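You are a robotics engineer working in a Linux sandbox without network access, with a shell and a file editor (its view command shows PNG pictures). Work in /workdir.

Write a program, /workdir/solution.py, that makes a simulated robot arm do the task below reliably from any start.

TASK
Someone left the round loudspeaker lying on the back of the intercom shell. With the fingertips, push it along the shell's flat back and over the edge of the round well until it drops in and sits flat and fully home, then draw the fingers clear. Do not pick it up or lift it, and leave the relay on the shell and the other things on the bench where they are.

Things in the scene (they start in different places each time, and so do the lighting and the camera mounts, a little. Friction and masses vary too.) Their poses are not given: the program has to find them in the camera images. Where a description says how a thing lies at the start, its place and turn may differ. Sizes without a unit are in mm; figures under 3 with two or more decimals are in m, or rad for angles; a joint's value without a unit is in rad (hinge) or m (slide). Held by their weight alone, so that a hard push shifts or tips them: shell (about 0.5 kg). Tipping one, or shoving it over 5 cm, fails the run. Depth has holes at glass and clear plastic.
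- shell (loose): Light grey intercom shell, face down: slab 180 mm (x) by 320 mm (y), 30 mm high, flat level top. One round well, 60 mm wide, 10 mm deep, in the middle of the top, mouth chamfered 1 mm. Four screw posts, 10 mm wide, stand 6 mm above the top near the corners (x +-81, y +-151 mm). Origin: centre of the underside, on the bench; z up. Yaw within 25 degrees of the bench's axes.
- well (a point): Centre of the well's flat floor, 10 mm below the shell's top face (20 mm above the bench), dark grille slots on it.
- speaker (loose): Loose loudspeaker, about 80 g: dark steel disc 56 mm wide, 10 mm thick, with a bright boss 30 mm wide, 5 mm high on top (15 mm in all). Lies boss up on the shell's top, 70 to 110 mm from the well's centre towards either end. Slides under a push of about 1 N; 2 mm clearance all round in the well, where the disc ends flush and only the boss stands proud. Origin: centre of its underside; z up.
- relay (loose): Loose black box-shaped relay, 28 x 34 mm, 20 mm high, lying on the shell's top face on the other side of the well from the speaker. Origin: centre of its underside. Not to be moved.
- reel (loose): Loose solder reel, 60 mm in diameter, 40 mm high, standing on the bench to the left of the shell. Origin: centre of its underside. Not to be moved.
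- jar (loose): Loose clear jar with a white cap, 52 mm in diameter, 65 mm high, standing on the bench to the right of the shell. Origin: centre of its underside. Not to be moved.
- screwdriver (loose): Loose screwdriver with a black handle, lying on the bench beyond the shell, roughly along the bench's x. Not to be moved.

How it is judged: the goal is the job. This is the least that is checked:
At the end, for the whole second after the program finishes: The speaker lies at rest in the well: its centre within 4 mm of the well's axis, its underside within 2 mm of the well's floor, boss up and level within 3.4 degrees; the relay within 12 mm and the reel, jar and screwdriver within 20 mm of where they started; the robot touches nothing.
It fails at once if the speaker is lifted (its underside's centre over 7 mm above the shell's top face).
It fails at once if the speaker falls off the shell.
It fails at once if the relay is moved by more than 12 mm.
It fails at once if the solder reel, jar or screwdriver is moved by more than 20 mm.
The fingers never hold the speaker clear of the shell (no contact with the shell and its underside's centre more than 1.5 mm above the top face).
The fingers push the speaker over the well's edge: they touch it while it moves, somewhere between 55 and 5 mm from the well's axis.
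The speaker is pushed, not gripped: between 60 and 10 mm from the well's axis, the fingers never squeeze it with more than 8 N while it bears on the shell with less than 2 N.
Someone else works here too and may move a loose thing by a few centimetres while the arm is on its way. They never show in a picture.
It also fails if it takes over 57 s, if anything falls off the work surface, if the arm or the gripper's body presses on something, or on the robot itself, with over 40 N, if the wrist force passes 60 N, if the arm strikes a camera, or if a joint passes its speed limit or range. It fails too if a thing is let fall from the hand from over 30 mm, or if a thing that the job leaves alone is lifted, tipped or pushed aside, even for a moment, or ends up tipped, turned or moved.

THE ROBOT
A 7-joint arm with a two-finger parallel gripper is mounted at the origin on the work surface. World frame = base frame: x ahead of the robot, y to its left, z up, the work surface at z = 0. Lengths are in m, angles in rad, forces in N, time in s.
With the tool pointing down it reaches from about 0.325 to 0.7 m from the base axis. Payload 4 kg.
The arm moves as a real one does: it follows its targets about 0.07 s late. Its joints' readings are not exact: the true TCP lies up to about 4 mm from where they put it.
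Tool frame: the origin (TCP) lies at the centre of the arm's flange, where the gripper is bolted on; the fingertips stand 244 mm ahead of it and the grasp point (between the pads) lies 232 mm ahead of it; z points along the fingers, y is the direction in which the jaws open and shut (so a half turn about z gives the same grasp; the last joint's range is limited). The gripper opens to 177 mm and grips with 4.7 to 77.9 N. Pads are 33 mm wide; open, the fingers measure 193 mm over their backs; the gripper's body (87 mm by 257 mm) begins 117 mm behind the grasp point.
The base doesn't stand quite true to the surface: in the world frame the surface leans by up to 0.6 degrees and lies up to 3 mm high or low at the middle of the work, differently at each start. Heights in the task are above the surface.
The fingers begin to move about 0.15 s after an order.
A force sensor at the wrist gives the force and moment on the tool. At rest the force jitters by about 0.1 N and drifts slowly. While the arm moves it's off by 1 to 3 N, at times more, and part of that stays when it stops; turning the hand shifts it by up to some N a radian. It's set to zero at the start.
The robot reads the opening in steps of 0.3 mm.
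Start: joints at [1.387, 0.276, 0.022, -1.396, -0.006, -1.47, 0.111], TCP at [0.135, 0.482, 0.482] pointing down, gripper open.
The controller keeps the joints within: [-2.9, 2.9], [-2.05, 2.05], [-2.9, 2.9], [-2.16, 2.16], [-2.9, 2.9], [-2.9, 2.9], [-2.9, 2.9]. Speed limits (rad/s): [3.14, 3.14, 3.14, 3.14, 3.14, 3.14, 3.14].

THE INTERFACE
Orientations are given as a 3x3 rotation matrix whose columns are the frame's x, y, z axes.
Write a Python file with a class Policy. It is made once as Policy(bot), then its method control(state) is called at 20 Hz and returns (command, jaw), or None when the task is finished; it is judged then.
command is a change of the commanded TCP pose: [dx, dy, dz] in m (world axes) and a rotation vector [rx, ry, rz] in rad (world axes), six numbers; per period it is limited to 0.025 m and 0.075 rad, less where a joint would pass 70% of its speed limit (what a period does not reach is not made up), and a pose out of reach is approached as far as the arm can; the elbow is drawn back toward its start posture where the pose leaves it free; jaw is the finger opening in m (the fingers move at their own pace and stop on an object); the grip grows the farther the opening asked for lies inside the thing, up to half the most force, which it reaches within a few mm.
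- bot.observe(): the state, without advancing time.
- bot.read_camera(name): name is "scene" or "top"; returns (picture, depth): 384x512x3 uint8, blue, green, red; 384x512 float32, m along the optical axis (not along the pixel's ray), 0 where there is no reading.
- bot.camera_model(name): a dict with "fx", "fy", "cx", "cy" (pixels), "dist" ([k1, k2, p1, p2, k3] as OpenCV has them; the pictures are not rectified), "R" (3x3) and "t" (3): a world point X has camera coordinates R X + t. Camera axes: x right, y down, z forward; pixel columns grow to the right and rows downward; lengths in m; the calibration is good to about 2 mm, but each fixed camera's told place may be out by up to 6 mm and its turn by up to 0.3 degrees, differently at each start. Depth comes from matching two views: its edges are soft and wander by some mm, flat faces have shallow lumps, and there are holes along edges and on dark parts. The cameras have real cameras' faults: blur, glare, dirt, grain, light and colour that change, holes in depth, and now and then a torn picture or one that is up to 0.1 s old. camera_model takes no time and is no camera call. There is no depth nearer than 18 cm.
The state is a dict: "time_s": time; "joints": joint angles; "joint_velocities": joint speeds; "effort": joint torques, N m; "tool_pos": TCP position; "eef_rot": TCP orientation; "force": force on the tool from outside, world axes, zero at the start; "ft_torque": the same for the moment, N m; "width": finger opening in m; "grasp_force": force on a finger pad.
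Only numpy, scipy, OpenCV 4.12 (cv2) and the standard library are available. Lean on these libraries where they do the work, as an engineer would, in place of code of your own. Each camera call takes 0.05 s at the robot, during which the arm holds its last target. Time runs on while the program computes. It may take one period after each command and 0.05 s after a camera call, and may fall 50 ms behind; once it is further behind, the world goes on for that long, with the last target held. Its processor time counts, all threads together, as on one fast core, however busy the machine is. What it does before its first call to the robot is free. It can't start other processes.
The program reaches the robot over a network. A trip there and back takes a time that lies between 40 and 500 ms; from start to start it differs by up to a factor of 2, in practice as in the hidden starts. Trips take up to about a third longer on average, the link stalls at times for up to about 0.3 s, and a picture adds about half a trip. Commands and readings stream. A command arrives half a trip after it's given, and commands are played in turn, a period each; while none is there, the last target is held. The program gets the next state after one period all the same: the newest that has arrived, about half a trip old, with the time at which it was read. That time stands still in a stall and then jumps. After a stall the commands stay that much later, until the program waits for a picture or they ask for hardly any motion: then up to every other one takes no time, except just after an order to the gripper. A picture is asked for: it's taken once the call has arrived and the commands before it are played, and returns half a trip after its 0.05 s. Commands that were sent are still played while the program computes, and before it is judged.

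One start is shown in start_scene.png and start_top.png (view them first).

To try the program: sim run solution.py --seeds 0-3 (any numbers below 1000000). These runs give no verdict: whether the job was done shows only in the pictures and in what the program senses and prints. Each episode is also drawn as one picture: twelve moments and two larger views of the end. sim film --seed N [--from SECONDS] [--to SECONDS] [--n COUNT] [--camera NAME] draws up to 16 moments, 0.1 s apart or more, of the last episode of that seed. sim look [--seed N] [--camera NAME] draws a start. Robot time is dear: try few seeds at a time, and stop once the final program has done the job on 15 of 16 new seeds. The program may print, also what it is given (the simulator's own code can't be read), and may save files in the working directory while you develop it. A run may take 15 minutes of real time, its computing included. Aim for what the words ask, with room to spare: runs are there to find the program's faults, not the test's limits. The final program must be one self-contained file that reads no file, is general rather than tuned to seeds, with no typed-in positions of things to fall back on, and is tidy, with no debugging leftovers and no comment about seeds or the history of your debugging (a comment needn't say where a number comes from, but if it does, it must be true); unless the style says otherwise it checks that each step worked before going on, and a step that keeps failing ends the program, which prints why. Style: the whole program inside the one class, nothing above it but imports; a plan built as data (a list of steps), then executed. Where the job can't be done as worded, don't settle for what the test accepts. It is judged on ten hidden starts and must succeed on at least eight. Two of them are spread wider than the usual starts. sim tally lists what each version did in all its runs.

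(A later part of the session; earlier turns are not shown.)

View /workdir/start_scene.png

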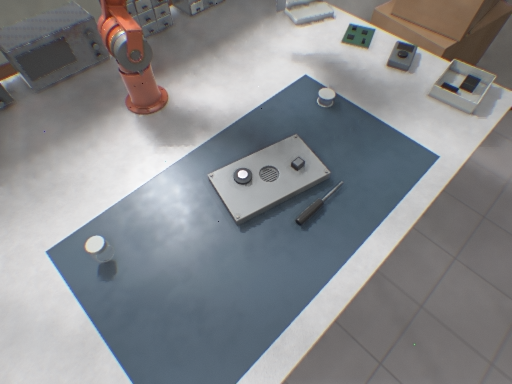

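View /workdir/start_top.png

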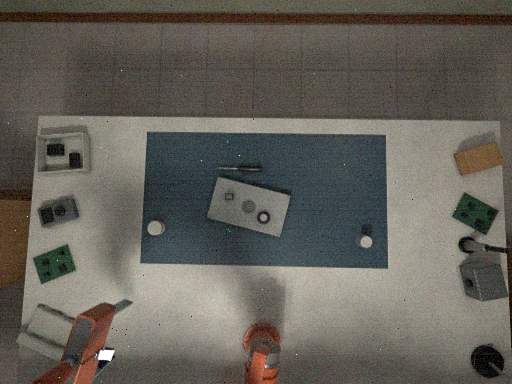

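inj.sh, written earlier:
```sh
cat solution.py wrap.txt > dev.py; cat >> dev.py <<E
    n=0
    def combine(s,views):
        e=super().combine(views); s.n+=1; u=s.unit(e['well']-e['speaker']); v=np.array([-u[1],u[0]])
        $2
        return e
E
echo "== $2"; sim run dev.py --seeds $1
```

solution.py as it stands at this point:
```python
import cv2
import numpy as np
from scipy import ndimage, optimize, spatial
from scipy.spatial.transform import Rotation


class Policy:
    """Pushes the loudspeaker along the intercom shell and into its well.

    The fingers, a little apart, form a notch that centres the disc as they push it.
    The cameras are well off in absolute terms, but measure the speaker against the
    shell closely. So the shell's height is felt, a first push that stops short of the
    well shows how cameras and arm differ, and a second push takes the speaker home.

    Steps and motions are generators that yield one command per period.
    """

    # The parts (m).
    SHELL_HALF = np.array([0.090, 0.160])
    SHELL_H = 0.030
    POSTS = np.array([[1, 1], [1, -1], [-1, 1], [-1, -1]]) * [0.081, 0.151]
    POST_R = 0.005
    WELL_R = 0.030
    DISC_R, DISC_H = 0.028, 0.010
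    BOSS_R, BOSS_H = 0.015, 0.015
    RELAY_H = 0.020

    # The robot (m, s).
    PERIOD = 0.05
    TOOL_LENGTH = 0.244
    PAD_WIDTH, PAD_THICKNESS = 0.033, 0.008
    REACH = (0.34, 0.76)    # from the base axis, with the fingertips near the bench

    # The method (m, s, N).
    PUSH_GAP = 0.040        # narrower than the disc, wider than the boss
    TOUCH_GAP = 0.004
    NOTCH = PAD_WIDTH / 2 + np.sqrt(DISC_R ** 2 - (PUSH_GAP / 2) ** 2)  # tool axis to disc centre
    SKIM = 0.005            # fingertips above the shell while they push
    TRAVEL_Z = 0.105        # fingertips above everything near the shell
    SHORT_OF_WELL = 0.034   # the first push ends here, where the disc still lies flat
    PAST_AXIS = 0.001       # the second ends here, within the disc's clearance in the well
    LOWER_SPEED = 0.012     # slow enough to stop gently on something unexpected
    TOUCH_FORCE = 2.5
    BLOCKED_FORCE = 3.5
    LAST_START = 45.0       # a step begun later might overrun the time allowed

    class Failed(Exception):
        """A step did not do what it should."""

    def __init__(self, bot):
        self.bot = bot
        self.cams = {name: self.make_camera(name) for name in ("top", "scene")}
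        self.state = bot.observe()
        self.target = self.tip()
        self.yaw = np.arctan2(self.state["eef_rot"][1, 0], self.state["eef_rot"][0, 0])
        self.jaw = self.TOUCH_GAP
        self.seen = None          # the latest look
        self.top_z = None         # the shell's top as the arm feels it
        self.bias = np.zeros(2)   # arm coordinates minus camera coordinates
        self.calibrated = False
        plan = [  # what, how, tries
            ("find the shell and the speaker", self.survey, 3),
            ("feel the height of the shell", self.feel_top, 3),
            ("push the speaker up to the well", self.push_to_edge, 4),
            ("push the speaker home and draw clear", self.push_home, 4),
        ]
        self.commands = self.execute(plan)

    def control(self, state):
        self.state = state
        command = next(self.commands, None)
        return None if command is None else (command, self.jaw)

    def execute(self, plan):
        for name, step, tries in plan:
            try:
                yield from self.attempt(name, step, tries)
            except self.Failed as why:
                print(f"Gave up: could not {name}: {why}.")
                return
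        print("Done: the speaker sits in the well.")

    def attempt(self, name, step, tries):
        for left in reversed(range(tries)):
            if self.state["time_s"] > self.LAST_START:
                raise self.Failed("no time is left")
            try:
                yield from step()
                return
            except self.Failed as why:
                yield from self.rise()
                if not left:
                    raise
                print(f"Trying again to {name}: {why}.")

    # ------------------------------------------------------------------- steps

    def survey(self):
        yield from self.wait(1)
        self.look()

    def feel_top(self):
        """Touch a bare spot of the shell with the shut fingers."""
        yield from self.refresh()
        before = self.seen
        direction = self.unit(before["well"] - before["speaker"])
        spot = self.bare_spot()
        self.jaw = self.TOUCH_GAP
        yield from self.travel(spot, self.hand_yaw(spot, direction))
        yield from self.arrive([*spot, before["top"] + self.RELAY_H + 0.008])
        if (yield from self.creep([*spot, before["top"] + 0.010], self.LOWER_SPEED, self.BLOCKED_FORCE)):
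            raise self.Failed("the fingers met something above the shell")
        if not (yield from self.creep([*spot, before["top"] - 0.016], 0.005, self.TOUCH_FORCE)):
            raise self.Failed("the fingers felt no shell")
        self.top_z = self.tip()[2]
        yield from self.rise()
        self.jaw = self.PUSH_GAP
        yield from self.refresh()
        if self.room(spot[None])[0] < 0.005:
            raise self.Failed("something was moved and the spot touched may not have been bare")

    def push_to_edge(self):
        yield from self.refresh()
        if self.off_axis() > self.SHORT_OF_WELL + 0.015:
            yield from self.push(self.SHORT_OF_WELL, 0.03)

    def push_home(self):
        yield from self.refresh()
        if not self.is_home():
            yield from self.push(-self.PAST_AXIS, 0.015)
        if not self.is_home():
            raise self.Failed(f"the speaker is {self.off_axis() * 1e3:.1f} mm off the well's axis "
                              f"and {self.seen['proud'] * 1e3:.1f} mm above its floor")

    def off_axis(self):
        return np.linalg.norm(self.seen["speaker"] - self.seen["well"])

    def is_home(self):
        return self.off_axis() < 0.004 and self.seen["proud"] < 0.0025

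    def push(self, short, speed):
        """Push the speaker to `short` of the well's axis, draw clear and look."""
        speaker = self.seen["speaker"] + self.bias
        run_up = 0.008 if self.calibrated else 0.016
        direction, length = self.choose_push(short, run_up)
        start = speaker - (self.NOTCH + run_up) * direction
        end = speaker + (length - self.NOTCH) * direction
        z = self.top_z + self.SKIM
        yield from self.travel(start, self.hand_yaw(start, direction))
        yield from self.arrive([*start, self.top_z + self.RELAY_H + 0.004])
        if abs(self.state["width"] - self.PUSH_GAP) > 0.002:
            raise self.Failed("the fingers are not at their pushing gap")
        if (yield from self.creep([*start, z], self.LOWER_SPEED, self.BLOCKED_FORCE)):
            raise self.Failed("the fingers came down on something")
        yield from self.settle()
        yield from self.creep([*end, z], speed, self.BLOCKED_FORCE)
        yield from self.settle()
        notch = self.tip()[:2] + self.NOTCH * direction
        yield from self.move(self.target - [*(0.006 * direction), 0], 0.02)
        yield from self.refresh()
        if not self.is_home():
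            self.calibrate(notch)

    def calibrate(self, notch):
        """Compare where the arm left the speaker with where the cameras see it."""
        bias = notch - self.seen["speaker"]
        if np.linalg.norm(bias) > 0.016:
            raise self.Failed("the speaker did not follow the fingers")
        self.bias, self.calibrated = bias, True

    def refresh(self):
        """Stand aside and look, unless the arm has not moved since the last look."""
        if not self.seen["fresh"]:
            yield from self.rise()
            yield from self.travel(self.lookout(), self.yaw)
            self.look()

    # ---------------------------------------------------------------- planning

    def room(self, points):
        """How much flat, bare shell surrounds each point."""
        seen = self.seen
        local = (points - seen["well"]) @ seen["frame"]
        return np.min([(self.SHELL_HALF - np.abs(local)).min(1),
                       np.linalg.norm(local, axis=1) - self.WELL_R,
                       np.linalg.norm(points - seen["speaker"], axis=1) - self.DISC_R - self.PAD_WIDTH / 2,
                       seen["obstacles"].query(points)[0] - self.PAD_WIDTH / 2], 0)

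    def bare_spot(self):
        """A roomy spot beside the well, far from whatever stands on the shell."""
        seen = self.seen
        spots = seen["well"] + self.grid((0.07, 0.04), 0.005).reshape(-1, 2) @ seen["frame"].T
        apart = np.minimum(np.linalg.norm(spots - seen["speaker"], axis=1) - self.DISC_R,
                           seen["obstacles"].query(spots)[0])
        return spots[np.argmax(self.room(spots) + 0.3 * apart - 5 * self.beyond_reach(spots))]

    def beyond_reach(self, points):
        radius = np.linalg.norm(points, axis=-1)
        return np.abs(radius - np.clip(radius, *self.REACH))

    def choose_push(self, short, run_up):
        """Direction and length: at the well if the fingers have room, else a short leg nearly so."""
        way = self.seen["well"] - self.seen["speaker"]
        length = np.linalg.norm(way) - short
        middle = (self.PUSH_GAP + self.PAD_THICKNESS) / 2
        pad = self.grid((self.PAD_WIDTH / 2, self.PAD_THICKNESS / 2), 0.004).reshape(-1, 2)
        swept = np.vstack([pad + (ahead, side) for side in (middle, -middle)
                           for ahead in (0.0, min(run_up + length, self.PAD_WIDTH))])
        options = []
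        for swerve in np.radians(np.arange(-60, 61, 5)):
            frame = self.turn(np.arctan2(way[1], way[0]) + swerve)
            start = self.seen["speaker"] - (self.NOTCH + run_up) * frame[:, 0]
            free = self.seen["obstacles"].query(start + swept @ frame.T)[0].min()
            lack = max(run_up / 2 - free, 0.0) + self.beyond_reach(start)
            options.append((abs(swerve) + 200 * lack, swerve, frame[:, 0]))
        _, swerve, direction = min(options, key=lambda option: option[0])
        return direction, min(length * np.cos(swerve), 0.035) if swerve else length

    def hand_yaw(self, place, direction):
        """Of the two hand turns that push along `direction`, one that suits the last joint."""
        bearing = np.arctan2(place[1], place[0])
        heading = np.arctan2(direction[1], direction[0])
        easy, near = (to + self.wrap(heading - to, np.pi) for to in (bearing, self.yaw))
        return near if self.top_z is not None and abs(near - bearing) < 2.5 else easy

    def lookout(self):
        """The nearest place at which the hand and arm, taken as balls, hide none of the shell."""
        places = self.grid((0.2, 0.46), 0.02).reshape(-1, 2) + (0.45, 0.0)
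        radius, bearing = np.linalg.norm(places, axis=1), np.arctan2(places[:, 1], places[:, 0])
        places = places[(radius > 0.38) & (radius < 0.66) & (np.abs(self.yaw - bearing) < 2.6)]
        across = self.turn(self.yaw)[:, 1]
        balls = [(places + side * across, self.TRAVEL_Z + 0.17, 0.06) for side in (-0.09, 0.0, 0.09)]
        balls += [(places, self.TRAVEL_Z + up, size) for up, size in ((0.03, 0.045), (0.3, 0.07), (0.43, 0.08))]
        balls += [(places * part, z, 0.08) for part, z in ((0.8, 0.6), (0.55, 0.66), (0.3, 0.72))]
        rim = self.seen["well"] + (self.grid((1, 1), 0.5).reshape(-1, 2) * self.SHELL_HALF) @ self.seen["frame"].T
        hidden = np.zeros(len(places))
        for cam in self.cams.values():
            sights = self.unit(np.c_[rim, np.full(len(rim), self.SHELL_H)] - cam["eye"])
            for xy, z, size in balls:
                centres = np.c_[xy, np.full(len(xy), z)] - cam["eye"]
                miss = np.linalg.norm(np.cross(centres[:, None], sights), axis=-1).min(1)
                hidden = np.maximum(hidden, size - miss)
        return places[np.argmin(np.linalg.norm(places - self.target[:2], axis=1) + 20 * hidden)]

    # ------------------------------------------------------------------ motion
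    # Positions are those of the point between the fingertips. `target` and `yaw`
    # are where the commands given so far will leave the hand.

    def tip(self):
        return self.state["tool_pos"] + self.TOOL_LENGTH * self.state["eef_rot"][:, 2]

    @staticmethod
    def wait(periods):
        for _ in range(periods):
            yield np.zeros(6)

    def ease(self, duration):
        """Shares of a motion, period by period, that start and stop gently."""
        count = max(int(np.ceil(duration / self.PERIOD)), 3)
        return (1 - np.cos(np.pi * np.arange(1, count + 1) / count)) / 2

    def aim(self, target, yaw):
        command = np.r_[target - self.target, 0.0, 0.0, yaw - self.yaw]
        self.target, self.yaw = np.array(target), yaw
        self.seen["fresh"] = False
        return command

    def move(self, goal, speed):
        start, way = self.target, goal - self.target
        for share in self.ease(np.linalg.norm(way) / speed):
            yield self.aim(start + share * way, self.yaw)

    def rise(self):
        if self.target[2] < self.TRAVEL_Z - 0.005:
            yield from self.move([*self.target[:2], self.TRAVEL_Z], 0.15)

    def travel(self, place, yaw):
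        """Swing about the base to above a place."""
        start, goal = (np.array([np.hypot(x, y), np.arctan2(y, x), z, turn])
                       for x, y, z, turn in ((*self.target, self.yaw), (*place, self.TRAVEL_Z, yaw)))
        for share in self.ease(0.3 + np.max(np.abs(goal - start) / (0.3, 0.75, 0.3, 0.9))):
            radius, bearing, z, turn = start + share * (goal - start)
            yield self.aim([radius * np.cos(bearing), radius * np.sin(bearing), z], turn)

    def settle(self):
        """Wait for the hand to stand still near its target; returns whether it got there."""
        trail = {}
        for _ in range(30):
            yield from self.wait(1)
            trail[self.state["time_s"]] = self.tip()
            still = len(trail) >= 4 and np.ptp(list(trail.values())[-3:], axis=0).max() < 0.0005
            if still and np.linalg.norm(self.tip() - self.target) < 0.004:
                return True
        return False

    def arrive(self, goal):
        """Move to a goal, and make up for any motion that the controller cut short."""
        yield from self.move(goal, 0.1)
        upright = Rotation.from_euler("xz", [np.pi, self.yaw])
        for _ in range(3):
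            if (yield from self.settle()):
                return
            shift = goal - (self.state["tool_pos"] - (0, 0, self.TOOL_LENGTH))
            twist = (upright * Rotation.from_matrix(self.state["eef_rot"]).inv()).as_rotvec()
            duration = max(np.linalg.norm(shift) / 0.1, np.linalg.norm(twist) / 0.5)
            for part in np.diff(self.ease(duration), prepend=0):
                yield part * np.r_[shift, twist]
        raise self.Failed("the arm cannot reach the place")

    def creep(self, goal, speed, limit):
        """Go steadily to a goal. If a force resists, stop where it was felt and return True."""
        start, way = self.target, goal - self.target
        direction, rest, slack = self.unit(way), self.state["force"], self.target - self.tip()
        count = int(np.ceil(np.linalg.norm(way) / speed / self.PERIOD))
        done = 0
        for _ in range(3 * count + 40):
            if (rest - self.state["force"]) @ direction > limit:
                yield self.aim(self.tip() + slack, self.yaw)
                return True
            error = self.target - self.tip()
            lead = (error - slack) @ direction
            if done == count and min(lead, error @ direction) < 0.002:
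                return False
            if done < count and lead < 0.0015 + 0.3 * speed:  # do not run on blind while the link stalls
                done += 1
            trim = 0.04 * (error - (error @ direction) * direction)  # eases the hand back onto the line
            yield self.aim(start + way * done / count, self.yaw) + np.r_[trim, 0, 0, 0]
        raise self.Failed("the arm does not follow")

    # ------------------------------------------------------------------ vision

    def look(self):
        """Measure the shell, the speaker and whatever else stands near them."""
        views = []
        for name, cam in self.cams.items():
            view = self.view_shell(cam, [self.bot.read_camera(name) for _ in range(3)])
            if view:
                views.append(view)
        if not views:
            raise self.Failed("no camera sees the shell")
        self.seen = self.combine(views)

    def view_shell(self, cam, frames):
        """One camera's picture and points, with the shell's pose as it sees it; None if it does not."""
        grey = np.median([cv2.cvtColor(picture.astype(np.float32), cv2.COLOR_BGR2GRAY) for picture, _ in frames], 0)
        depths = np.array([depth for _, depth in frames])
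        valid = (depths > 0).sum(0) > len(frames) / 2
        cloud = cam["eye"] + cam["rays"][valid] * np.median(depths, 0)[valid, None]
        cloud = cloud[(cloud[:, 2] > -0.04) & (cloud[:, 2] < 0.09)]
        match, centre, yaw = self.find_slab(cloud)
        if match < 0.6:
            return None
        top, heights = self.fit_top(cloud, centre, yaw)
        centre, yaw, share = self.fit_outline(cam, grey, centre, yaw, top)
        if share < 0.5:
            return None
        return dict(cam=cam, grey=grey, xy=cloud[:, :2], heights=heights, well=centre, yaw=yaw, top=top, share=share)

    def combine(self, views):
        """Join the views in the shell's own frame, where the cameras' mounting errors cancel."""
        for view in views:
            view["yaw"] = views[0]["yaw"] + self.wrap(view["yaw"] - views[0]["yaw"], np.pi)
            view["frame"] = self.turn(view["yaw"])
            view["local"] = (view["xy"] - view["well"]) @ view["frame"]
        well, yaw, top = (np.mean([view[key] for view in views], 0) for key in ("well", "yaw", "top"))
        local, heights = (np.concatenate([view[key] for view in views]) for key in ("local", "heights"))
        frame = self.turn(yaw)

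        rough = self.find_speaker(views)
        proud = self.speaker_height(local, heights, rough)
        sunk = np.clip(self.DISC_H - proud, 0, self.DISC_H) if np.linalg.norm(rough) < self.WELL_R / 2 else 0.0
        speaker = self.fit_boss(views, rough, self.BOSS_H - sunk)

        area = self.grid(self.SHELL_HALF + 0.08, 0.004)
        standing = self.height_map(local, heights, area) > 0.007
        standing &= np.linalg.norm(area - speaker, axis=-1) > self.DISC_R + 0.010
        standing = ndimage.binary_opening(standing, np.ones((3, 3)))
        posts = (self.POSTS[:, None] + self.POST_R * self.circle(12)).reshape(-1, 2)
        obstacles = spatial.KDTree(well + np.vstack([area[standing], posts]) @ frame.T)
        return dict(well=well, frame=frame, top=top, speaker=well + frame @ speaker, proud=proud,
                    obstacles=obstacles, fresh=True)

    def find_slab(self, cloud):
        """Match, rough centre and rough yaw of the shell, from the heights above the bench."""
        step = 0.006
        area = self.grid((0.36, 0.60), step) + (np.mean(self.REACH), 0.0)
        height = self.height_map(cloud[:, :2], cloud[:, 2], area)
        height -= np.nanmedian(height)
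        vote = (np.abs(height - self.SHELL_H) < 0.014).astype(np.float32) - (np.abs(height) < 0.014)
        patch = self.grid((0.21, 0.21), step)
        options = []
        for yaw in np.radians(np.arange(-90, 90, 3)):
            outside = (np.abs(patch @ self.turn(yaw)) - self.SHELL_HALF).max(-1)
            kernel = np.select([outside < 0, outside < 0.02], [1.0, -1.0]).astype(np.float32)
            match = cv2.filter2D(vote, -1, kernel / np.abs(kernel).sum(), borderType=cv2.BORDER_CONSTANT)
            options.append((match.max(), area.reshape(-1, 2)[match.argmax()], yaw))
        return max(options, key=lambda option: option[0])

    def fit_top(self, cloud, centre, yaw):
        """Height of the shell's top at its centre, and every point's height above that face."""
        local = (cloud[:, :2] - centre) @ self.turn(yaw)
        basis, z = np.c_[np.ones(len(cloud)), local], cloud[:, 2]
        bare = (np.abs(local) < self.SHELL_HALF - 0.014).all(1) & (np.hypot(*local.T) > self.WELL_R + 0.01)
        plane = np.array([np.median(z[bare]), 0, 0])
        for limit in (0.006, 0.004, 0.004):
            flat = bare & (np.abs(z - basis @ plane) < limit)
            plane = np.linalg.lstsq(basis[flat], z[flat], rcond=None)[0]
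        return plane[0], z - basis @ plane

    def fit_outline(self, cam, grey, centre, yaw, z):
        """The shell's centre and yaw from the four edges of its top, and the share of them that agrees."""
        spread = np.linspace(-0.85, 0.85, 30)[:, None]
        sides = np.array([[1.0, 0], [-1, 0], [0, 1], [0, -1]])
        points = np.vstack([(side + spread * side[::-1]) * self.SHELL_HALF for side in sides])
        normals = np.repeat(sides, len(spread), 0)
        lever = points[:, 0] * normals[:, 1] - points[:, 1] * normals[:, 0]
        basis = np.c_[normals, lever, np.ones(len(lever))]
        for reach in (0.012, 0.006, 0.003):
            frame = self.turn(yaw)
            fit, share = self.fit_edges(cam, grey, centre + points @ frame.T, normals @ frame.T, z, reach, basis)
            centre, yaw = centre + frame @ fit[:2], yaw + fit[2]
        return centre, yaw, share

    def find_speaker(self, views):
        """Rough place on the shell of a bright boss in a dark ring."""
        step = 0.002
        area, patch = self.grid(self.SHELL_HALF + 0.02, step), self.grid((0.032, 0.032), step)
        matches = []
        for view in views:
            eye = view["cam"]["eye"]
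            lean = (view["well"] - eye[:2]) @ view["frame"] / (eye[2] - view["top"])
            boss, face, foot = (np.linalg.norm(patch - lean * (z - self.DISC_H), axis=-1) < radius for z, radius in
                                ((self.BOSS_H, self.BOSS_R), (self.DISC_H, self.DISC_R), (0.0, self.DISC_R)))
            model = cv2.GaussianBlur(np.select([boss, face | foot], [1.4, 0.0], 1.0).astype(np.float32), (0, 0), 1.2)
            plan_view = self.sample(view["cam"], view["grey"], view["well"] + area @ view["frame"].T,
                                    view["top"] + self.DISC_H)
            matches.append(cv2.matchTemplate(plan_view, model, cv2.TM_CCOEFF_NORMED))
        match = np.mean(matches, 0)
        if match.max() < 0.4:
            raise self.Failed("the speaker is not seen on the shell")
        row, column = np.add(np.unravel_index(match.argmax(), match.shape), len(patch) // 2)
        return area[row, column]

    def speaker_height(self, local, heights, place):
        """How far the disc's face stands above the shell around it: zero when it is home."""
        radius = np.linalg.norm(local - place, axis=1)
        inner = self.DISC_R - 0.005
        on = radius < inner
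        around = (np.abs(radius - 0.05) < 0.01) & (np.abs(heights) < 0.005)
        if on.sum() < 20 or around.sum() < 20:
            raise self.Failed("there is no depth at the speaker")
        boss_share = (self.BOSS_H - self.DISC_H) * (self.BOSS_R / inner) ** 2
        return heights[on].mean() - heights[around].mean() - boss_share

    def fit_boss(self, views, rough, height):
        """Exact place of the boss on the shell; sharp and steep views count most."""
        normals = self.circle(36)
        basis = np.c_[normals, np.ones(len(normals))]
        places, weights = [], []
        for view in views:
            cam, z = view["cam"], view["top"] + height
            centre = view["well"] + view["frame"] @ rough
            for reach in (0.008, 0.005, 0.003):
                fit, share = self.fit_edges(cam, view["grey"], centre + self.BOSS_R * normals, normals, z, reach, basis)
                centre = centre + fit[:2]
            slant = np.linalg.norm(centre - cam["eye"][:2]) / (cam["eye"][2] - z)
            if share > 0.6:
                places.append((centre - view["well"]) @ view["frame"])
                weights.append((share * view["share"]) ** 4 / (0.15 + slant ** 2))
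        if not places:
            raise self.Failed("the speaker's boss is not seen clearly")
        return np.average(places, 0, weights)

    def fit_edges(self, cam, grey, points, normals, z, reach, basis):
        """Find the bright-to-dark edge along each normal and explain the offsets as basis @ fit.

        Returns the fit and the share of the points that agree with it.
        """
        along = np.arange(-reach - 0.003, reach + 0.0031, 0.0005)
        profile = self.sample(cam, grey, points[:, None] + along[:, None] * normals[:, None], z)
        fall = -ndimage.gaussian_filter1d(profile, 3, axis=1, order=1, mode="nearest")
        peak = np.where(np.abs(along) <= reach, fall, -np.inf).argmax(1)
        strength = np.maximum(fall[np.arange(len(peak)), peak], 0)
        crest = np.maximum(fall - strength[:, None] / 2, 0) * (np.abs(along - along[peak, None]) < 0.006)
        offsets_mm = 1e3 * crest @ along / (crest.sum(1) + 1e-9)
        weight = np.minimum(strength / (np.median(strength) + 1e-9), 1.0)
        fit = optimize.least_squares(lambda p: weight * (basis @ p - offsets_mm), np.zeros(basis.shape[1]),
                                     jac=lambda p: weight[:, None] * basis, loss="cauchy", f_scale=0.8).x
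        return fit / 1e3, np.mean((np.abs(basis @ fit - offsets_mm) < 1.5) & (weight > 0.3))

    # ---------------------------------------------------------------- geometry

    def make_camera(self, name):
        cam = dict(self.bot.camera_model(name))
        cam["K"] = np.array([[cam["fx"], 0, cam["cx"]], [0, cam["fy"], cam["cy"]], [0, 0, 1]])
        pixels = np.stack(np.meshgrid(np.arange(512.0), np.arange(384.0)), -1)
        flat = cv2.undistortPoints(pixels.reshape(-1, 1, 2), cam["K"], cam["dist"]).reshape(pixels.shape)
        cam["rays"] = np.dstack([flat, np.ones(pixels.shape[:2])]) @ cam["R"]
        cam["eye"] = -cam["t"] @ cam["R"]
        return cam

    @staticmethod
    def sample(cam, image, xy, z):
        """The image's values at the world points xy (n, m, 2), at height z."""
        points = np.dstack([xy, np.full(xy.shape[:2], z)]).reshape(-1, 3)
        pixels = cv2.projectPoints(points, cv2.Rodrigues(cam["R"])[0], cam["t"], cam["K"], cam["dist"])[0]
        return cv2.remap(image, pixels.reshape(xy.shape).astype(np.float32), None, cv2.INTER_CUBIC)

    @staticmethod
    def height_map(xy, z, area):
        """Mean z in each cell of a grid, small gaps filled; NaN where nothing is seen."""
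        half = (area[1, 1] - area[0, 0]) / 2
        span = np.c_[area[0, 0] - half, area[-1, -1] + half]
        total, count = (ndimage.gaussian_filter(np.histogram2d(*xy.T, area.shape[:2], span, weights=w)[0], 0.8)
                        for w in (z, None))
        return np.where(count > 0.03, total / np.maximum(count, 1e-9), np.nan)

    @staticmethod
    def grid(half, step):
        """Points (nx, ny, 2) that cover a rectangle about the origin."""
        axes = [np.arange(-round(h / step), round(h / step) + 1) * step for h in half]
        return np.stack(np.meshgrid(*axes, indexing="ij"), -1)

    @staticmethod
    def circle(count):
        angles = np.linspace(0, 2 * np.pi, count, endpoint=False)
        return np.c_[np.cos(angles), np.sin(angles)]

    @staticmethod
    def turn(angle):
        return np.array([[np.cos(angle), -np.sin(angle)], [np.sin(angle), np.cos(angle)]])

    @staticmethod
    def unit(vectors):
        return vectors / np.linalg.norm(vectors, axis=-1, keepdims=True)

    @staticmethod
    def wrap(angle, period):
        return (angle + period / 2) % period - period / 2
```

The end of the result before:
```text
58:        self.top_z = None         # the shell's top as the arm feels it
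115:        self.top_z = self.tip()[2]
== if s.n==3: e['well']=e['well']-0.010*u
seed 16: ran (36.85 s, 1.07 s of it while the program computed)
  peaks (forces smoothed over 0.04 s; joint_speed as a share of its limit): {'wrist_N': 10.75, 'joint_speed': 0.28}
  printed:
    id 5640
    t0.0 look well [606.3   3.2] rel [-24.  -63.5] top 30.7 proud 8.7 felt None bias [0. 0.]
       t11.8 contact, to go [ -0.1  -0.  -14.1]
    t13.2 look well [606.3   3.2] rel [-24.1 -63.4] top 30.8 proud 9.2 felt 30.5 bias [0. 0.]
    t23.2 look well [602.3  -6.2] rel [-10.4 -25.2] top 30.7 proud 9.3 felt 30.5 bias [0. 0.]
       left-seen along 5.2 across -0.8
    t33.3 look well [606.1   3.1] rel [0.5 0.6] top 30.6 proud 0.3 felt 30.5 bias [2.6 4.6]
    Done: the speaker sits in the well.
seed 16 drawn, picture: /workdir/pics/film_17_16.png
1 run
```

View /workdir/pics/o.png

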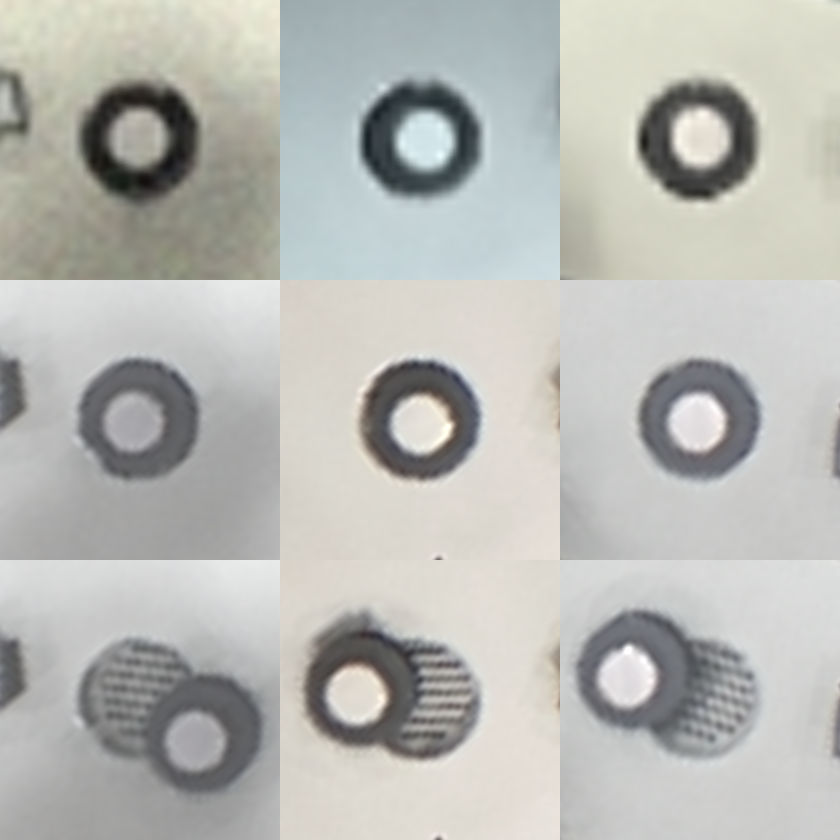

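```bash
cd /workdir; python3 - <<'E'
s=open('solution.py').read()
def rep(a,b,n=1):
    global s
    assert s.count(a)==n,a
    s=s.replace(a,b)
rep('print("Done: the speaker sits in the well.")','print(f"Done: {self.whereabouts()}.")')
rep('''            raise self.Failed(f"the speaker is {self.off_axis() * 1e3:.1f} mm off the well's axis "
                              f"and {self.seen['proud'] * 1e3:.1f} mm above its floor")
''','''            raise self.Failed(self.whereabouts())

    def whereabouts(self):
        return (f"the speaker is seen {self.off_axis() * 1e3:.1f} mm off the well's axis "
                f"and {self.seen['proud'] * 1e3:.1f} mm above its floor")
''')
open('solution.py','w').write(s)
E
sh inj.sh 16 "if s.n==3: e['well']=e['well']-0.014*u"; sed -n 45,260p solution.py
```

```text
== if s.n==3: e['well']=e['well']-0.014*u
seed 16: ran (36.48 s, 1.04 s of it while the program computed)
  peaks (forces smoothed over 0.04 s; joint_speed as a share of its limit): {'wrist_N': 10.72, 'joint_speed': 0.28}
  printed:
    id 5640
    t0.0 look well [606.3   3.2] rel [-24.  -63.5] top 30.7 proud 8.7 felt None bias [0. 0.]
       t11.9 contact, to go [ -0.1  -0.  -14.1]
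    t13.2 look well [606.3   3.2] rel [-24.  -63.5] top 31.0 proud 9.0 felt 30.5 bias [0. 0.]
    t23.1 look well [600.9  -9.9] rel [ -8.9 -21.6] top 30.7 proud 9.6 felt 30.5 bias [0. 0.]
       left-seen along 5.2 across -0.8
    t32.9 look well [606.1   3.1] rel [0.3 0.3] top 30.6 proud 0.5 felt 30.5 bias [2.6 4.6]
    Done: the speaker is seen 0.4 mm off the well's axis and 0.5 mm above its floor.
seed 16 drawn, picture: /workdir/pics/film_18_16.png
1 run
    LAST_START = 45.0       # a step begun later might overrun the time allowed

    class Failed(Exception):
        """A step did not do what it should."""

    def __init__(self, bot):
        self.bot = bot
        self.cams = {name: self.make_camera(name) for name in ("top", "scene")}
        self.state = bot.observe()
        self.target = self.tip()
        self.yaw = np.arctan2(self.state["eef_rot"][1, 0], self.state["eef_rot"][0, 0])
        self.jaw = self.TOUCH_GAP
        self.seen = None          # the latest look
        self.top_z = None         # the shell's top as the arm feels it
        self.bias = np.zeros(2)   # arm coordinates minus camera coordinates
        self.calibrated = False
        plan = [  # what, how, tries
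            ("find the shell and the speaker", self.survey, 3),
            ("feel the height of the shell", self.feel_top, 3),
            ("push the speaker up to the well", self.push_to_edge, 4),
            ("push the speaker home and draw clear", self.push_home, 4),
        ]
        self.commands = self.execute(plan)

    def control(self, state):
        self.state = state
        command = next(self.commands, None)
        return None if command is None else (command, self.jaw)

    def execute(self, plan):
        for name, step, tries in plan:
            try:
                yield from self.attempt(name, step, tries)
            except self.Failed as why:
                print(f"Gave up: could not {name}: {why}.")
                return
        print(f"Done: {self.whereabouts()}.")

    def attempt(self, name, step, tries):
        for left in reversed(range(tries)):
            if self.state["time_s"] > self.LAST_START:
                raise self.Failed("no time is left")
            try:
                yield from step()
                return
            except self.Failed as why:
                yield from self.rise()
                if not left:
                    raise
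                print(f"Trying again to {name}: {why}.")

    # ------------------------------------------------------------------- steps

    def survey(self):
        yield from self.wait(1)
        self.look()

    def feel_top(self):
        """Touch a bare spot of the shell with the shut fingers."""
        yield from self.refresh()
        before = self.seen
        direction = self.unit(before["well"] - before["speaker"])
        spot = self.bare_spot()
        self.jaw = self.TOUCH_GAP
        yield from self.travel(spot, self.hand_yaw(spot, direction))
        yield from self.arrive([*spot, before["top"] + self.RELAY_H + 0.008])
        if (yield from self.creep([*spot, before["top"] + 0.010], self.LOWER_SPEED, self.BLOCKED_FORCE)):
            raise self.Failed("the fingers met something above the shell")
        if not (yield from self.creep([*spot, before["top"] - 0.016], 0.005, self.TOUCH_FORCE)):
            raise self.Failed("the fingers felt no shell")
        self.top_z = self.tip()[2]
        yield from self.rise()
        self.jaw = self.PUSH_GAP
        yield from self.refresh()
        if self.room(spot[None])[0] < 0.005:
            raise self.Failed("something was moved and the spot touched may not have been bare")

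    def push_to_edge(self):
        yield from self.refresh()
        if self.off_axis() > self.SHORT_OF_WELL + 0.015:
            yield from self.push(self.SHORT_OF_WELL, 0.03)

    def push_home(self):
        yield from self.refresh()
        if not self.is_home():
            yield from self.push(-self.PAST_AXIS, 0.015)
        if not self.is_home():
            raise self.Failed(self.whereabouts())

    def whereabouts(self):
        return (f"the speaker is seen {self.off_axis() * 1e3:.1f} mm off the well's axis "
                f"and {self.seen['proud'] * 1e3:.1f} mm above its floor")

    def off_axis(self):
        return np.linalg.norm(self.seen["speaker"] - self.seen["well"])

    def is_home(self):
        return self.off_axis() < 0.004 and self.seen["proud"] < 0.0025

    def push(self, short, speed):
        """Push the speaker to `short` of the well's axis, draw clear and look."""
        speaker = self.seen["speaker"] + self.bias
        run_up = 0.008 if self.calibrated else 0.016
        direction, length = self.choose_push(short, run_up)
        start = speaker - (self.NOTCH + run_up) * direction
        end = speaker + (length - self.NOTCH) * direction
        z = self.top_z + self.SKIM
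        yield from self.travel(start, self.hand_yaw(start, direction))
        yield from self.arrive([*start, self.top_z + self.RELAY_H + 0.004])
        if abs(self.state["width"] - self.PUSH_GAP) > 0.002:
            raise self.Failed("the fingers are not at their pushing gap")
        if (yield from self.creep([*start, z], self.LOWER_SPEED, self.BLOCKED_FORCE)):
            raise self.Failed("the fingers came down on something")
        yield from self.settle()
        yield from self.creep([*end, z], speed, self.BLOCKED_FORCE)
        yield from self.settle()
        notch = self.tip()[:2] + self.NOTCH * direction
        yield from self.move(self.target - [*(0.006 * direction), 0], 0.02)
        yield from self.refresh()
        if not self.is_home():
            self.calibrate(notch)

    def calibrate(self, notch):
        """Compare where the arm left the speaker with where the cameras see it."""
        bias = notch - self.seen["speaker"]
        if np.linalg.norm(bias) > 0.016:
            raise self.Failed("the speaker did not follow the fingers")
        self.bias, self.calibrated = bias, True

    def refresh(self):
        """Stand aside and look, unless the arm has not moved since the last look."""
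        if not self.seen["fresh"]:
            yield from self.rise()
            yield from self.travel(self.lookout(), self.yaw)
            self.look()

    # ---------------------------------------------------------------- planning

    def room(self, points):
        """How much flat, bare shell surrounds each point."""
        seen = self.seen
        local = (points - seen["well"]) @ seen["frame"]
        return np.min([(self.SHELL_HALF - np.abs(local)).min(1),
                       np.linalg.norm(local, axis=1) - self.WELL_R,
                       np.linalg.norm(points - seen["speaker"], axis=1) - self.DISC_R - self.PAD_WIDTH / 2,
                       seen["obstacles"].query(points)[0] - self.PAD_WIDTH / 2], 0)

    def bare_spot(self):
        """A roomy spot beside the well, far from whatever stands on the shell."""
        seen = self.seen
        spots = seen["well"] + self.grid((0.07, 0.04), 0.005).reshape(-1, 2) @ seen["frame"].T
        apart = np.minimum(np.linalg.norm(spots - seen["speaker"], axis=1) - self.DISC_R,
                           seen["obstacles"].query(spots)[0])
        return spots[np.argmax(self.room(spots) + 0.3 * apart - 5 * self.beyond_reach(spots))]

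    def beyond_reach(self, points):
        radius = np.linalg.norm(points, axis=-1)
        return np.abs(radius - np.clip(radius, *self.REACH))

    def choose_push(self, short, run_up):
        """Direction and length: at the well if the fingers have room, else a short leg nearly so."""
        way = self.seen["well"] - self.seen["speaker"]
        length = np.linalg.norm(way) - short
        middle = (self.PUSH_GAP + self.PAD_THICKNESS) / 2
        pad = self.grid((self.PAD_WIDTH / 2, self.PAD_THICKNESS / 2), 0.004).reshape(-1, 2)
        swept = np.vstack([pad + (ahead, side) for side in (middle, -middle)
                           for ahead in (0.0, min(run_up + length, self.PAD_WIDTH))])
        options = []
        for swerve in np.radians(np.arange(-60, 61, 5)):
            frame = self.turn(np.arctan2(way[1], way[0]) + swerve)
            start = self.seen["speaker"] - (self.NOTCH + run_up) * frame[:, 0]
            free = self.seen["obstacles"].query(start + swept @ frame.T)[0].min()
            lack = max(run_up / 2 - free, 0.0) + self.beyond_reach(start)
            options.append((abs(swerve) + 200 * lack, swerve, frame[:, 0]))
        _, swerve, direction = min(options, key=lambda option: option[0])
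        return direction, min(length * np.cos(swerve), 0.035) if swerve else length

    def hand_yaw(self, place, direction):
        """Of the two hand turns that push along `direction`, one that suits the last joint."""
        bearing = np.arctan2(place[1], place[0])
        heading = np.arctan2(direction[1], direction[0])
        easy, near = (to + self.wrap(heading - to, np.pi) for to in (bearing, self.yaw))
        return near if self.top_z is not None and abs(near - bearing) < 2.5 else easy

    def lookout(self):
        """The nearest place at which the hand and arm, taken as balls, hide none of the shell."""
        places = self.grid((0.2, 0.46), 0.02).reshape(-1, 2) + (0.45, 0.0)
        radius, bearing = np.linalg.norm(places, axis=1), np.arctan2(places[:, 1], places[:, 0])
        places = places[(radius > 0.38) & (radius < 0.66) & (np.abs(self.yaw - bearing) < 2.6)]
        across = self.turn(self.yaw)[:, 1]
        balls = [(places + side * across, self.TRAVEL_Z + 0.17, 0.06) for side in (-0.09, 0.0, 0.09)]
        balls += [(places, self.TRAVEL_Z + up, size) for up, size in ((0.03, 0.045), (0.3, 0.07), (0.43, 0.08))]
        balls += [(places * part, z, 0.08) for part, z in ((0.8, 0.6), (0.55, 0.66), (0.3, 0.72))]
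        rim = self.seen["well"] + (self.grid((1, 1), 0.5).reshape(-1, 2) * self.SHELL_HALF) @ self.seen["frame"].T
        hidden = np.zeros(len(places))
        for cam in self.cams.values():
            sights = self.unit(np.c_[rim, np.full(len(rim), self.SHELL_H)] - cam["eye"])
            for xy, z, size in balls:
                centres = np.c_[xy, np.full(len(xy), z)] - cam["eye"]
                miss = np.linalg.norm(np.cross(centres[:, None], sights), axis=-1).min(1)
                hidden = np.maximum(hidden, size - miss)
        return places[np.argmin(np.linalg.norm(places - self.target[:2], axis=1) + 20 * hidden)]

    # ------------------------------------------------------------------ motion
    # Positions are those of the point between the fingertips. `target` and `yaw`
    # are where the commands given so far will leave the hand.

    def tip(self):
        return self.state["tool_pos"] + self.TOOL_LENGTH * self.state["eef_rot"][:, 2]

    @staticmethod
    def wait(periods):
        for _ in range(periods):
            yield np.zeros(6)

    def ease(self, duration):
```

```bash
cd /workdir; sh inj.sh 3 "if s.n==2: e['obstacles']=spatial.KDTree(np.vstack([e['obstacles'].data,e['speaker']-0.062*u+0.024*v+0.005*s.circle(12)]))
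        if s.n==3: e['well']=e['well']-0.020*u"
```

```text
== if s.n==2: e['obstacles']=spatial.KDTree(np.vstack([e['obstacles'].data,e['speaker']-0.062*u+0.024*v+0.005*s.circle(12)]))
        if s.n==3: e['well']=e['well']-0.020*u
seed 3: ran (46.5 s, 1.38 s of it while the program computed)
  peaks (forces smoothed over 0.04 s; joint_speed as a share of its limit): {'wrist_N': 8.45, 'joint_speed': 0.23}
  printed:
    id 17943
    t0.0 look well [585.8 -95.3] rel [ -4.8 -97.3] top 29.8 proud 10.1 felt None bias [0. 0.]
       t11.1 contact, to go [ -0.1  -0.2 -10.5]
    t12.5 look well [585.8 -95.3] rel [ -4.8 -97.2] top 30.0 proud 10.0 felt 25.7 bias [0. 0.]
       swerve 14.99999999999997
    t23.9 look well [ 587.2 -115.3] rel [  3.5 -49.8] top 29.8 proud 9.1 felt 25.7 bias [0. 0.]
       left-seen along 6.2 across 0.7
    t34.8 look well [585.8 -95.4] rel [  2.3 -19.2] top 29.7 proud 9.8 felt 25.7 bias [1.2 6.1]
       left-seen along 6.6 across -0.7
    Trying again to push the speaker home and draw clear: the speaker is seen 19.3 mm off the well's axis and 9.8 mm above its floor.
    t43.6 look well [585.8 -95.3] rel [-0.2  2.5] top 29.8 proud -1.3 felt 25.7 bias [0.2 6.6]
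    Done: the speaker is seen 2.5 mm off the well's axis and -1.3 mm above its floor.
seed 3 drawn, picture: /workdir/pics/film_19_3.png
1 run
```

```bash
cd /workdir; sim run solution.py --seeds 100-103
```

```text
seed 100: ran (38.87 s, 1.09 s of it while the program computed)
  peaks (forces smoothed over 0.04 s; joint_speed as a share of its limit): {'wrist_N': 12.46, 'joint_speed': 0.33}
  printed:
    Done: the speaker is seen 1.0 mm off the well's axis and -0.1 mm above its floor.
seed 101: ran (38.81 s, 1.06 s of it while the program computed)
  peaks (forces smoothed over 0.04 s; joint_speed as a share of its limit): {'wrist_N': 12.19, 'joint_speed': 0.32}
  printed:
    Done: the speaker is seen 1.0 mm off the well's axis and -0.1 mm above its floor.
seed 102: ran (37.42 s, 1.08 s of it while the program computed)
  peaks (forces smoothed over 0.04 s; joint_speed as a share of its limit): {'wrist_N': 11.8, 'joint_speed': 0.31}
  printed:
    Done: the speaker is seen 1.7 mm off the well's axis and 0.6 mm above its floor.
seed 103: ran (35.59 s, 1.09 s of it while the program computed)
  peaks (forces smoothed over 0.04 s; joint_speed as a share of its limit): {'wrist_N': 18.87, 'joint_speed': 0.31}
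  printed:
    Done: the speaker is seen 2.0 mm off the well's axis and 0.9 mm above its floor.
seed 100 drawn, picture: /workdir/pics/film_23_100.png
seed 101 drawn, picture: /workdir/pics/film_23_101.png
seed 102 drawn, picture: /workdir/pics/film_23_102.png
seed 103 drawn, picture: /workdir/pics/film_23_103.png
4 run
```

```bash
cd /workdir; sim run solution.py --seeds 104-109
```

View /workdir/pics/film_23_103.png

```text
seed 104: ran (33.2 s, 1.13 s of it while the program computed)
  peaks (forces smoothed over 0.04 s; joint_speed as a share of its limit): {'wrist_N': 9.41, 'joint_speed': 0.41}
  printed:
    Done: the speaker is seen 3.1 mm off the well's axis and -1.0 mm above its floor.
seed 105: ran (36.07 s, 1.07 s of it while the program computed)
  peaks (forces smoothed over 0.04 s; joint_speed as a share of its limit): {'wrist_N': 12.85, 'joint_speed': 0.49}
  printed:
    Done: the speaker is seen 1.3 mm off the well's axis and 0.3 mm above its floor.
seed 106: ran (37.46 s, 1.12 s of it while the program computed)
  peaks (forces smoothed over 0.04 s; joint_speed as a share of its limit): {'wrist_N': 17.89, 'joint_speed': 0.31}
  printed:
    Done: the speaker is seen 1.5 mm off the well's axis and 0.2 mm above its floor.
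seed 107: ran (36.64 s, 1.16 s of it while the program computed)
  peaks (forces smoothed over 0.04 s; joint_speed as a share of its limit): {'wrist_N': 13.06, 'joint_speed': 0.36}
  printed:
    Done: the speaker is seen 0.7 mm off the well's axis and -0.9 mm above its floor.
seed 108: ran (37.01 s, 1.13 s of it while the program computed)
  peaks (forces smoothed over 0.04 s; joint_speed as a share of its limit): {'wrist_N': 8.87, 'joint_speed': 0.35}
  printed:
    Done: the speaker is seen 1.2 mm off the well's axis and 0.2 mm above its floor.
seed 109: ran (37.45 s, 1.02 s of it while the program computed)
  peaks (forces smoothed over 0.04 s; joint_speed as a share of its limit): {'wrist_N': 11.64, 'joint_speed': 0.29}
  printed:
    Done: the speaker is seen 2.4 mm off the well's axis and 0.6 mm above its floor.
seed 104 drawn, picture: /workdir/pics/film_29_104.png
seed 105 drawn, picture: /workdir/pics/film_29_105.png
seed 106 drawn, picture: /workdir/pics/film_29_106.png
seed 107 drawn, picture: /workdir/pics/film_29_107.png
seed 108 drawn, picture: /workdir/pics/film_29_108.png
seed 109 drawn, picture: /workdir/pics/film_29_109.png
6 run
```

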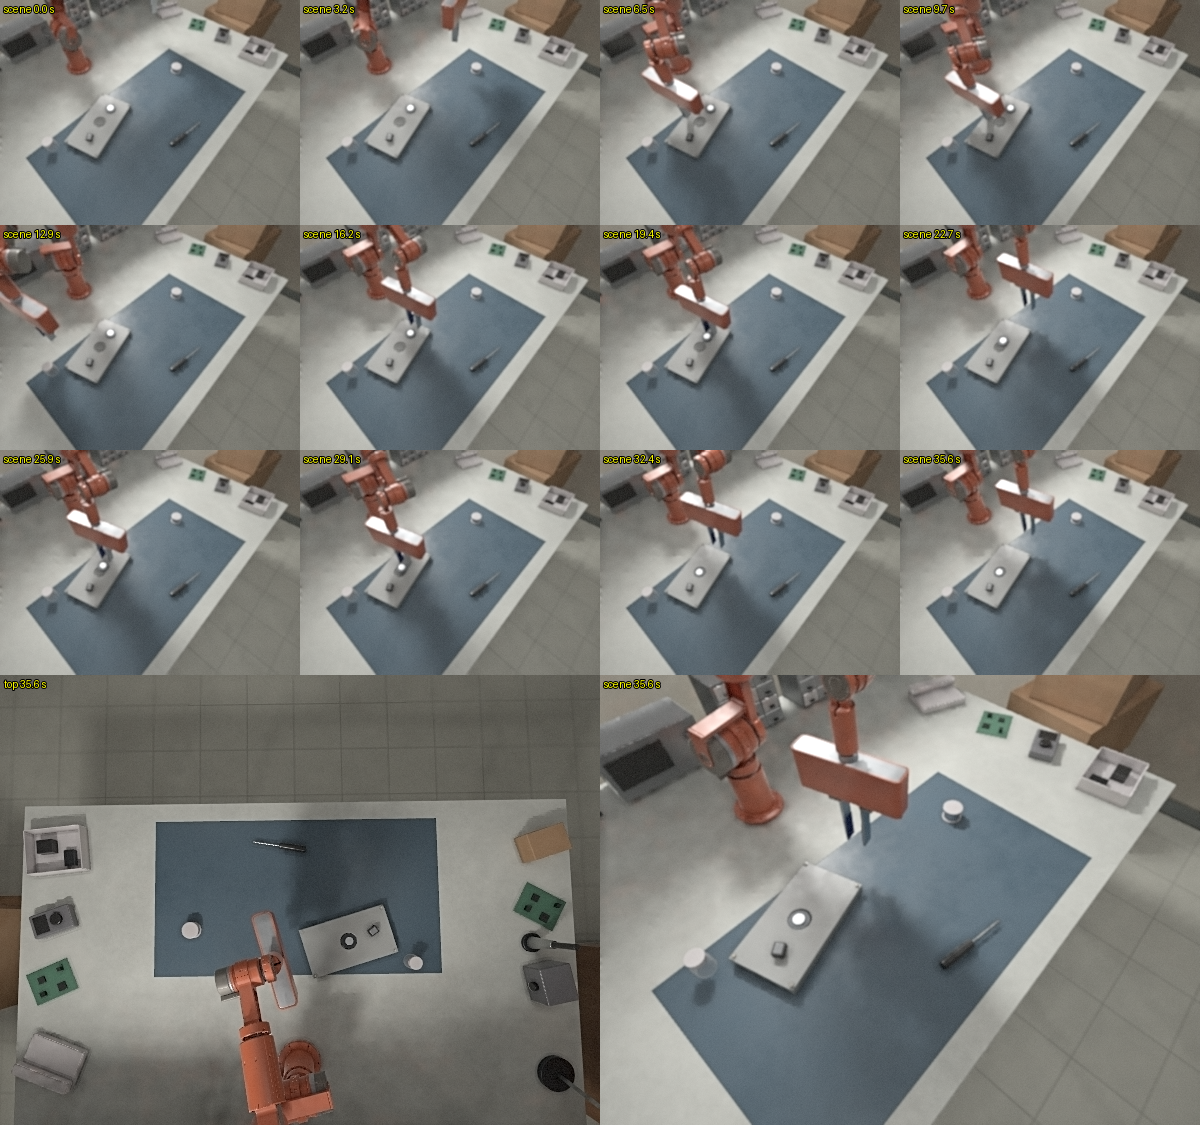

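```bash
cd /workdir; sim run solution.py --seeds 110-115; sim tally; python3 -c "
import cv2,numpy as np,glob
I=[cv2.imread(glob.glob('pics/film_*_%d.png'%i)[0])[760:1060,690:1090] for i in range(100,116)]
cv2.imwrite('pics/o.png',np.vstack([np.hstack(I[k:k+4]) for k in(0,4,8,12)]))"
```

View /workdir/pics/o.png

```text
seed 110: ran (42.53 s, 1.02 s of it while the program computed)
  peaks (forces smoothed over 0.04 s; joint_speed as a share of its limit): {'wrist_N': 8.69, 'joint_speed': 0.43}
  printed:
    Done: the speaker is seen 1.7 mm off the well's axis and -0.8 mm above its floor.
seed 111: ran (36.83 s, 1.04 s of it while the program computed)
  peaks (forces smoothed over 0.04 s; joint_speed as a share of its limit): {'wrist_N': 11.11, 'joint_speed': 0.29}
  printed:
    Done: the speaker is seen 2.7 mm off the well's axis and 1.0 mm above its floor.
seed 112: ran (34.5 s, 0.89 s of it while the program computed)
  peaks (forces smoothed over 0.04 s; joint_speed as a share of its limit): {'wrist_N': 9.06, 'joint_speed': 0.29}
  printed:
    Done: the speaker is seen 2.0 mm off the well's axis and -0.7 mm above its floor.
seed 113: ran (38.83 s, 1.04 s of it while the program computed)
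  peaks (forces smoothed over 0.04 s; joint_speed as a share of its limit): {'wrist_N': 14.65, 'joint_speed': 0.3}
  printed:
    Done: the speaker is seen 1.1 mm off the well's axis and -1.1 mm above its floor.
seed 114: ran (33.82 s, 1.16 s of it while the program computed)
  peaks (forces smoothed over 0.04 s; joint_speed as a share of its limit): {'wrist_N': 14.54, 'joint_speed': 0.32}
  printed:
    Done: the speaker is seen 2.0 mm off the well's axis and -0.4 mm above its floor.
seed 115: ran (36.9 s, 1.02 s of it while the program computed)
  peaks (forces smoothed over 0.04 s; joint_speed as a share of its limit): {'wrist_N': 12.64, 'joint_speed': 0.39}
  printed:
    Done: the speaker is seen 2.1 mm off the well's axis and -0.9 mm above its floor.
seed 110 drawn, picture: /workdir/pics/film_35_110.png
seed 111 drawn, picture: /workdir/pics/film_35_111.png
seed 112 drawn, picture: /workdir/pics/film_35_112.png
seed 113 drawn, picture: /workdir/pics/film_35_113.png
seed 114 drawn, picture: /workdir/pics/film_35_114.png
seed 115 drawn, picture: /workdir/pics/film_35_115.png
6 run
versions 1-2: 5 runs
version 3, dev.py: 4 runs, on seeds 13-16; peak wrist force 13 N, highest fall 2 mm, largest shift of a thing to be left alone 0 mm
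version 4, dev.py: 1 runs, on seeds 18; peak wrist force 7 N, highest fall 1 mm, largest shift of a thing to be left alone 0 mm
version 5, dev.py: 1 runs, on seeds 11; peak wrist force 12 N, highest fall 1 mm, largest shift of a thing to be left alone 0 mm
version 6, dev.py: 1 runs, on seeds 0; peak wrist force 8 N, highest fall 1 mm, largest shift of a thing to be left alone 0 mm
version 7, dev.py: 1 runs, on seeds 20; peak wrist force 11 N, highest fall 1 mm, largest shift of a thing to be left alone 0 mm
version 8, dev.py: 1 runs, on seeds 21; peak wrist force 14 N, highest fall 0 mm, largest shift of a thing to be left alone 0 mm
version 9, dev.py: 1 runs, on seeds 20; peak wrist force 11 N, highest fall 1 mm, largest shift of a thing to be left alone 0 mm
version 10, dev.py: 1 runs, on seeds 21; peak wrist force 14 N, highest fall 0 mm, largest shift of a thing to be left alone 0 mm
version 11, dev.py: 1 runs, on seeds 16; peak wrist force 11 N, highest fall 1 mm, largest shift of a thing to be left alone 0 mm
version 12, dev.py: 1 runs, on seeds 16; peak wrist force 11 N, highest fall 1 mm, largest shift of a thing to be left alone 0 mm
version 13, dev.py: 1 runs, on seeds 3; peak wrist force 8 N, highest fall 1 mm, largest shift of a thing to be left alone 0 mm
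version 14, solution.py as it stands: 16 runs, on seeds 100-115; peak wrist force 19 N, highest fall 2 mm, largest shift of a thing to be left alone 0 mm
```

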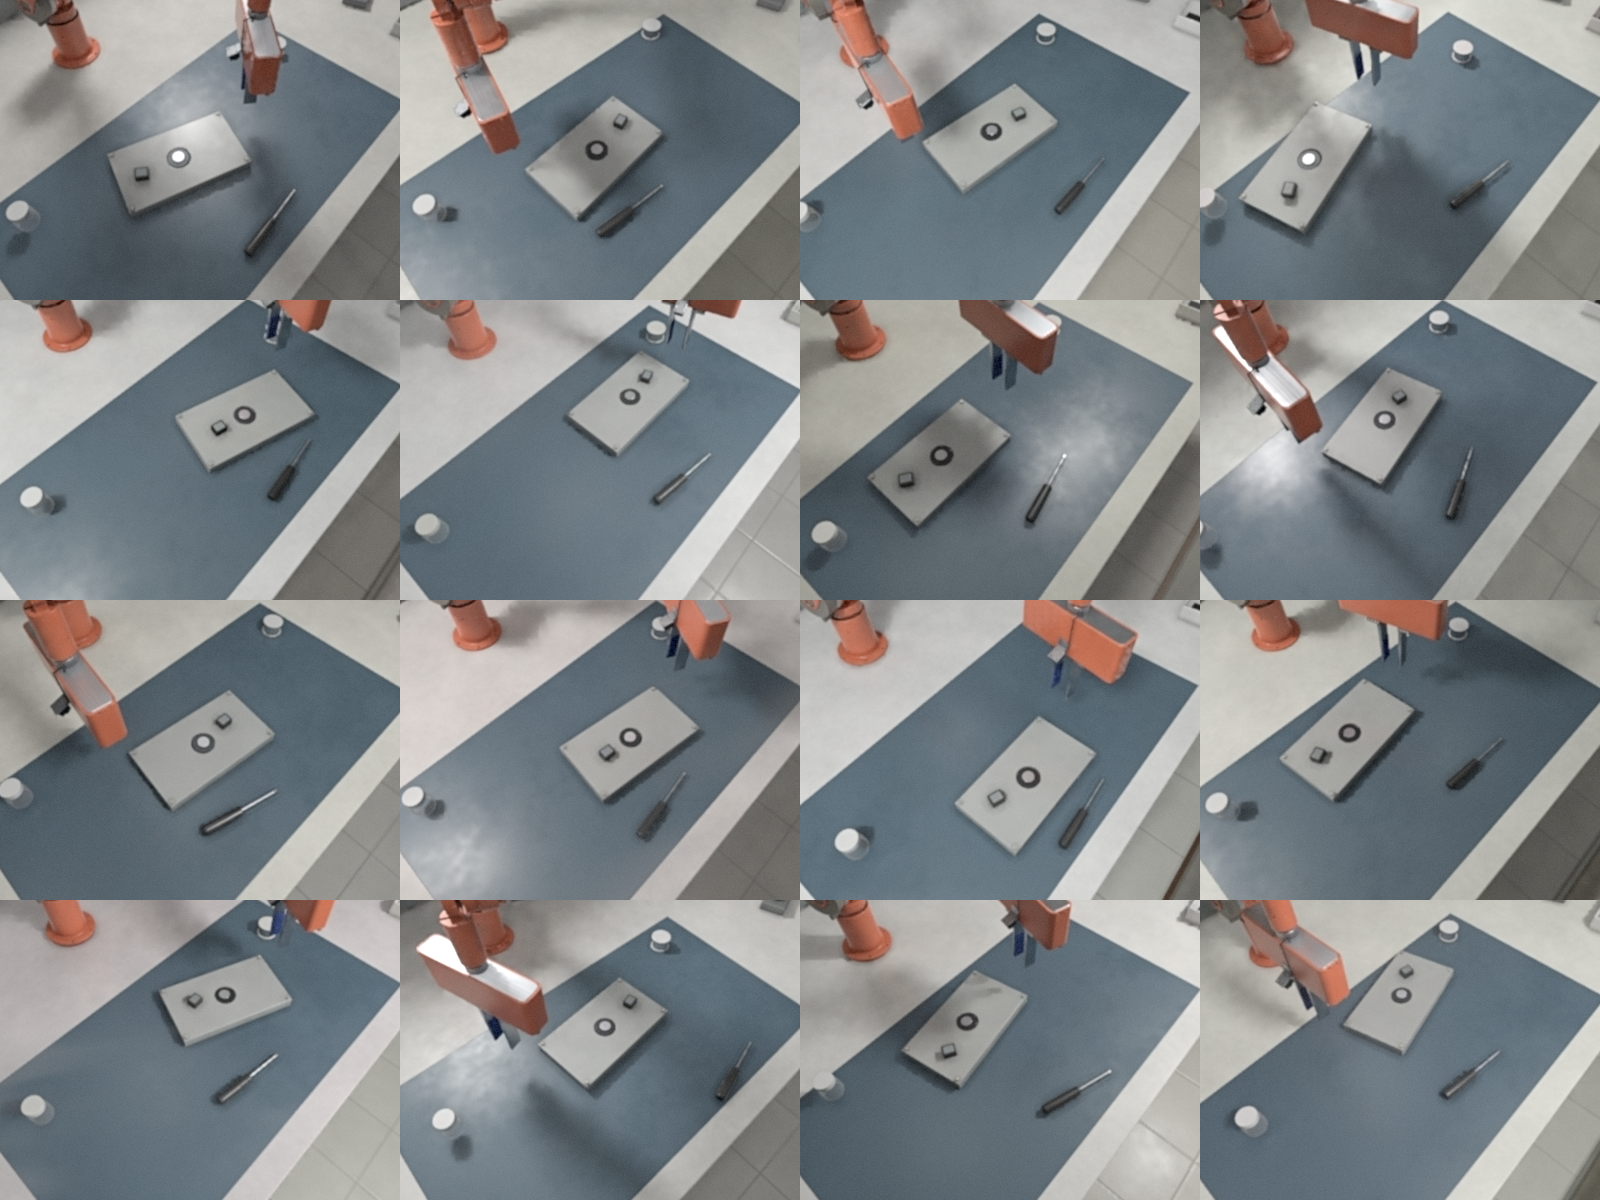

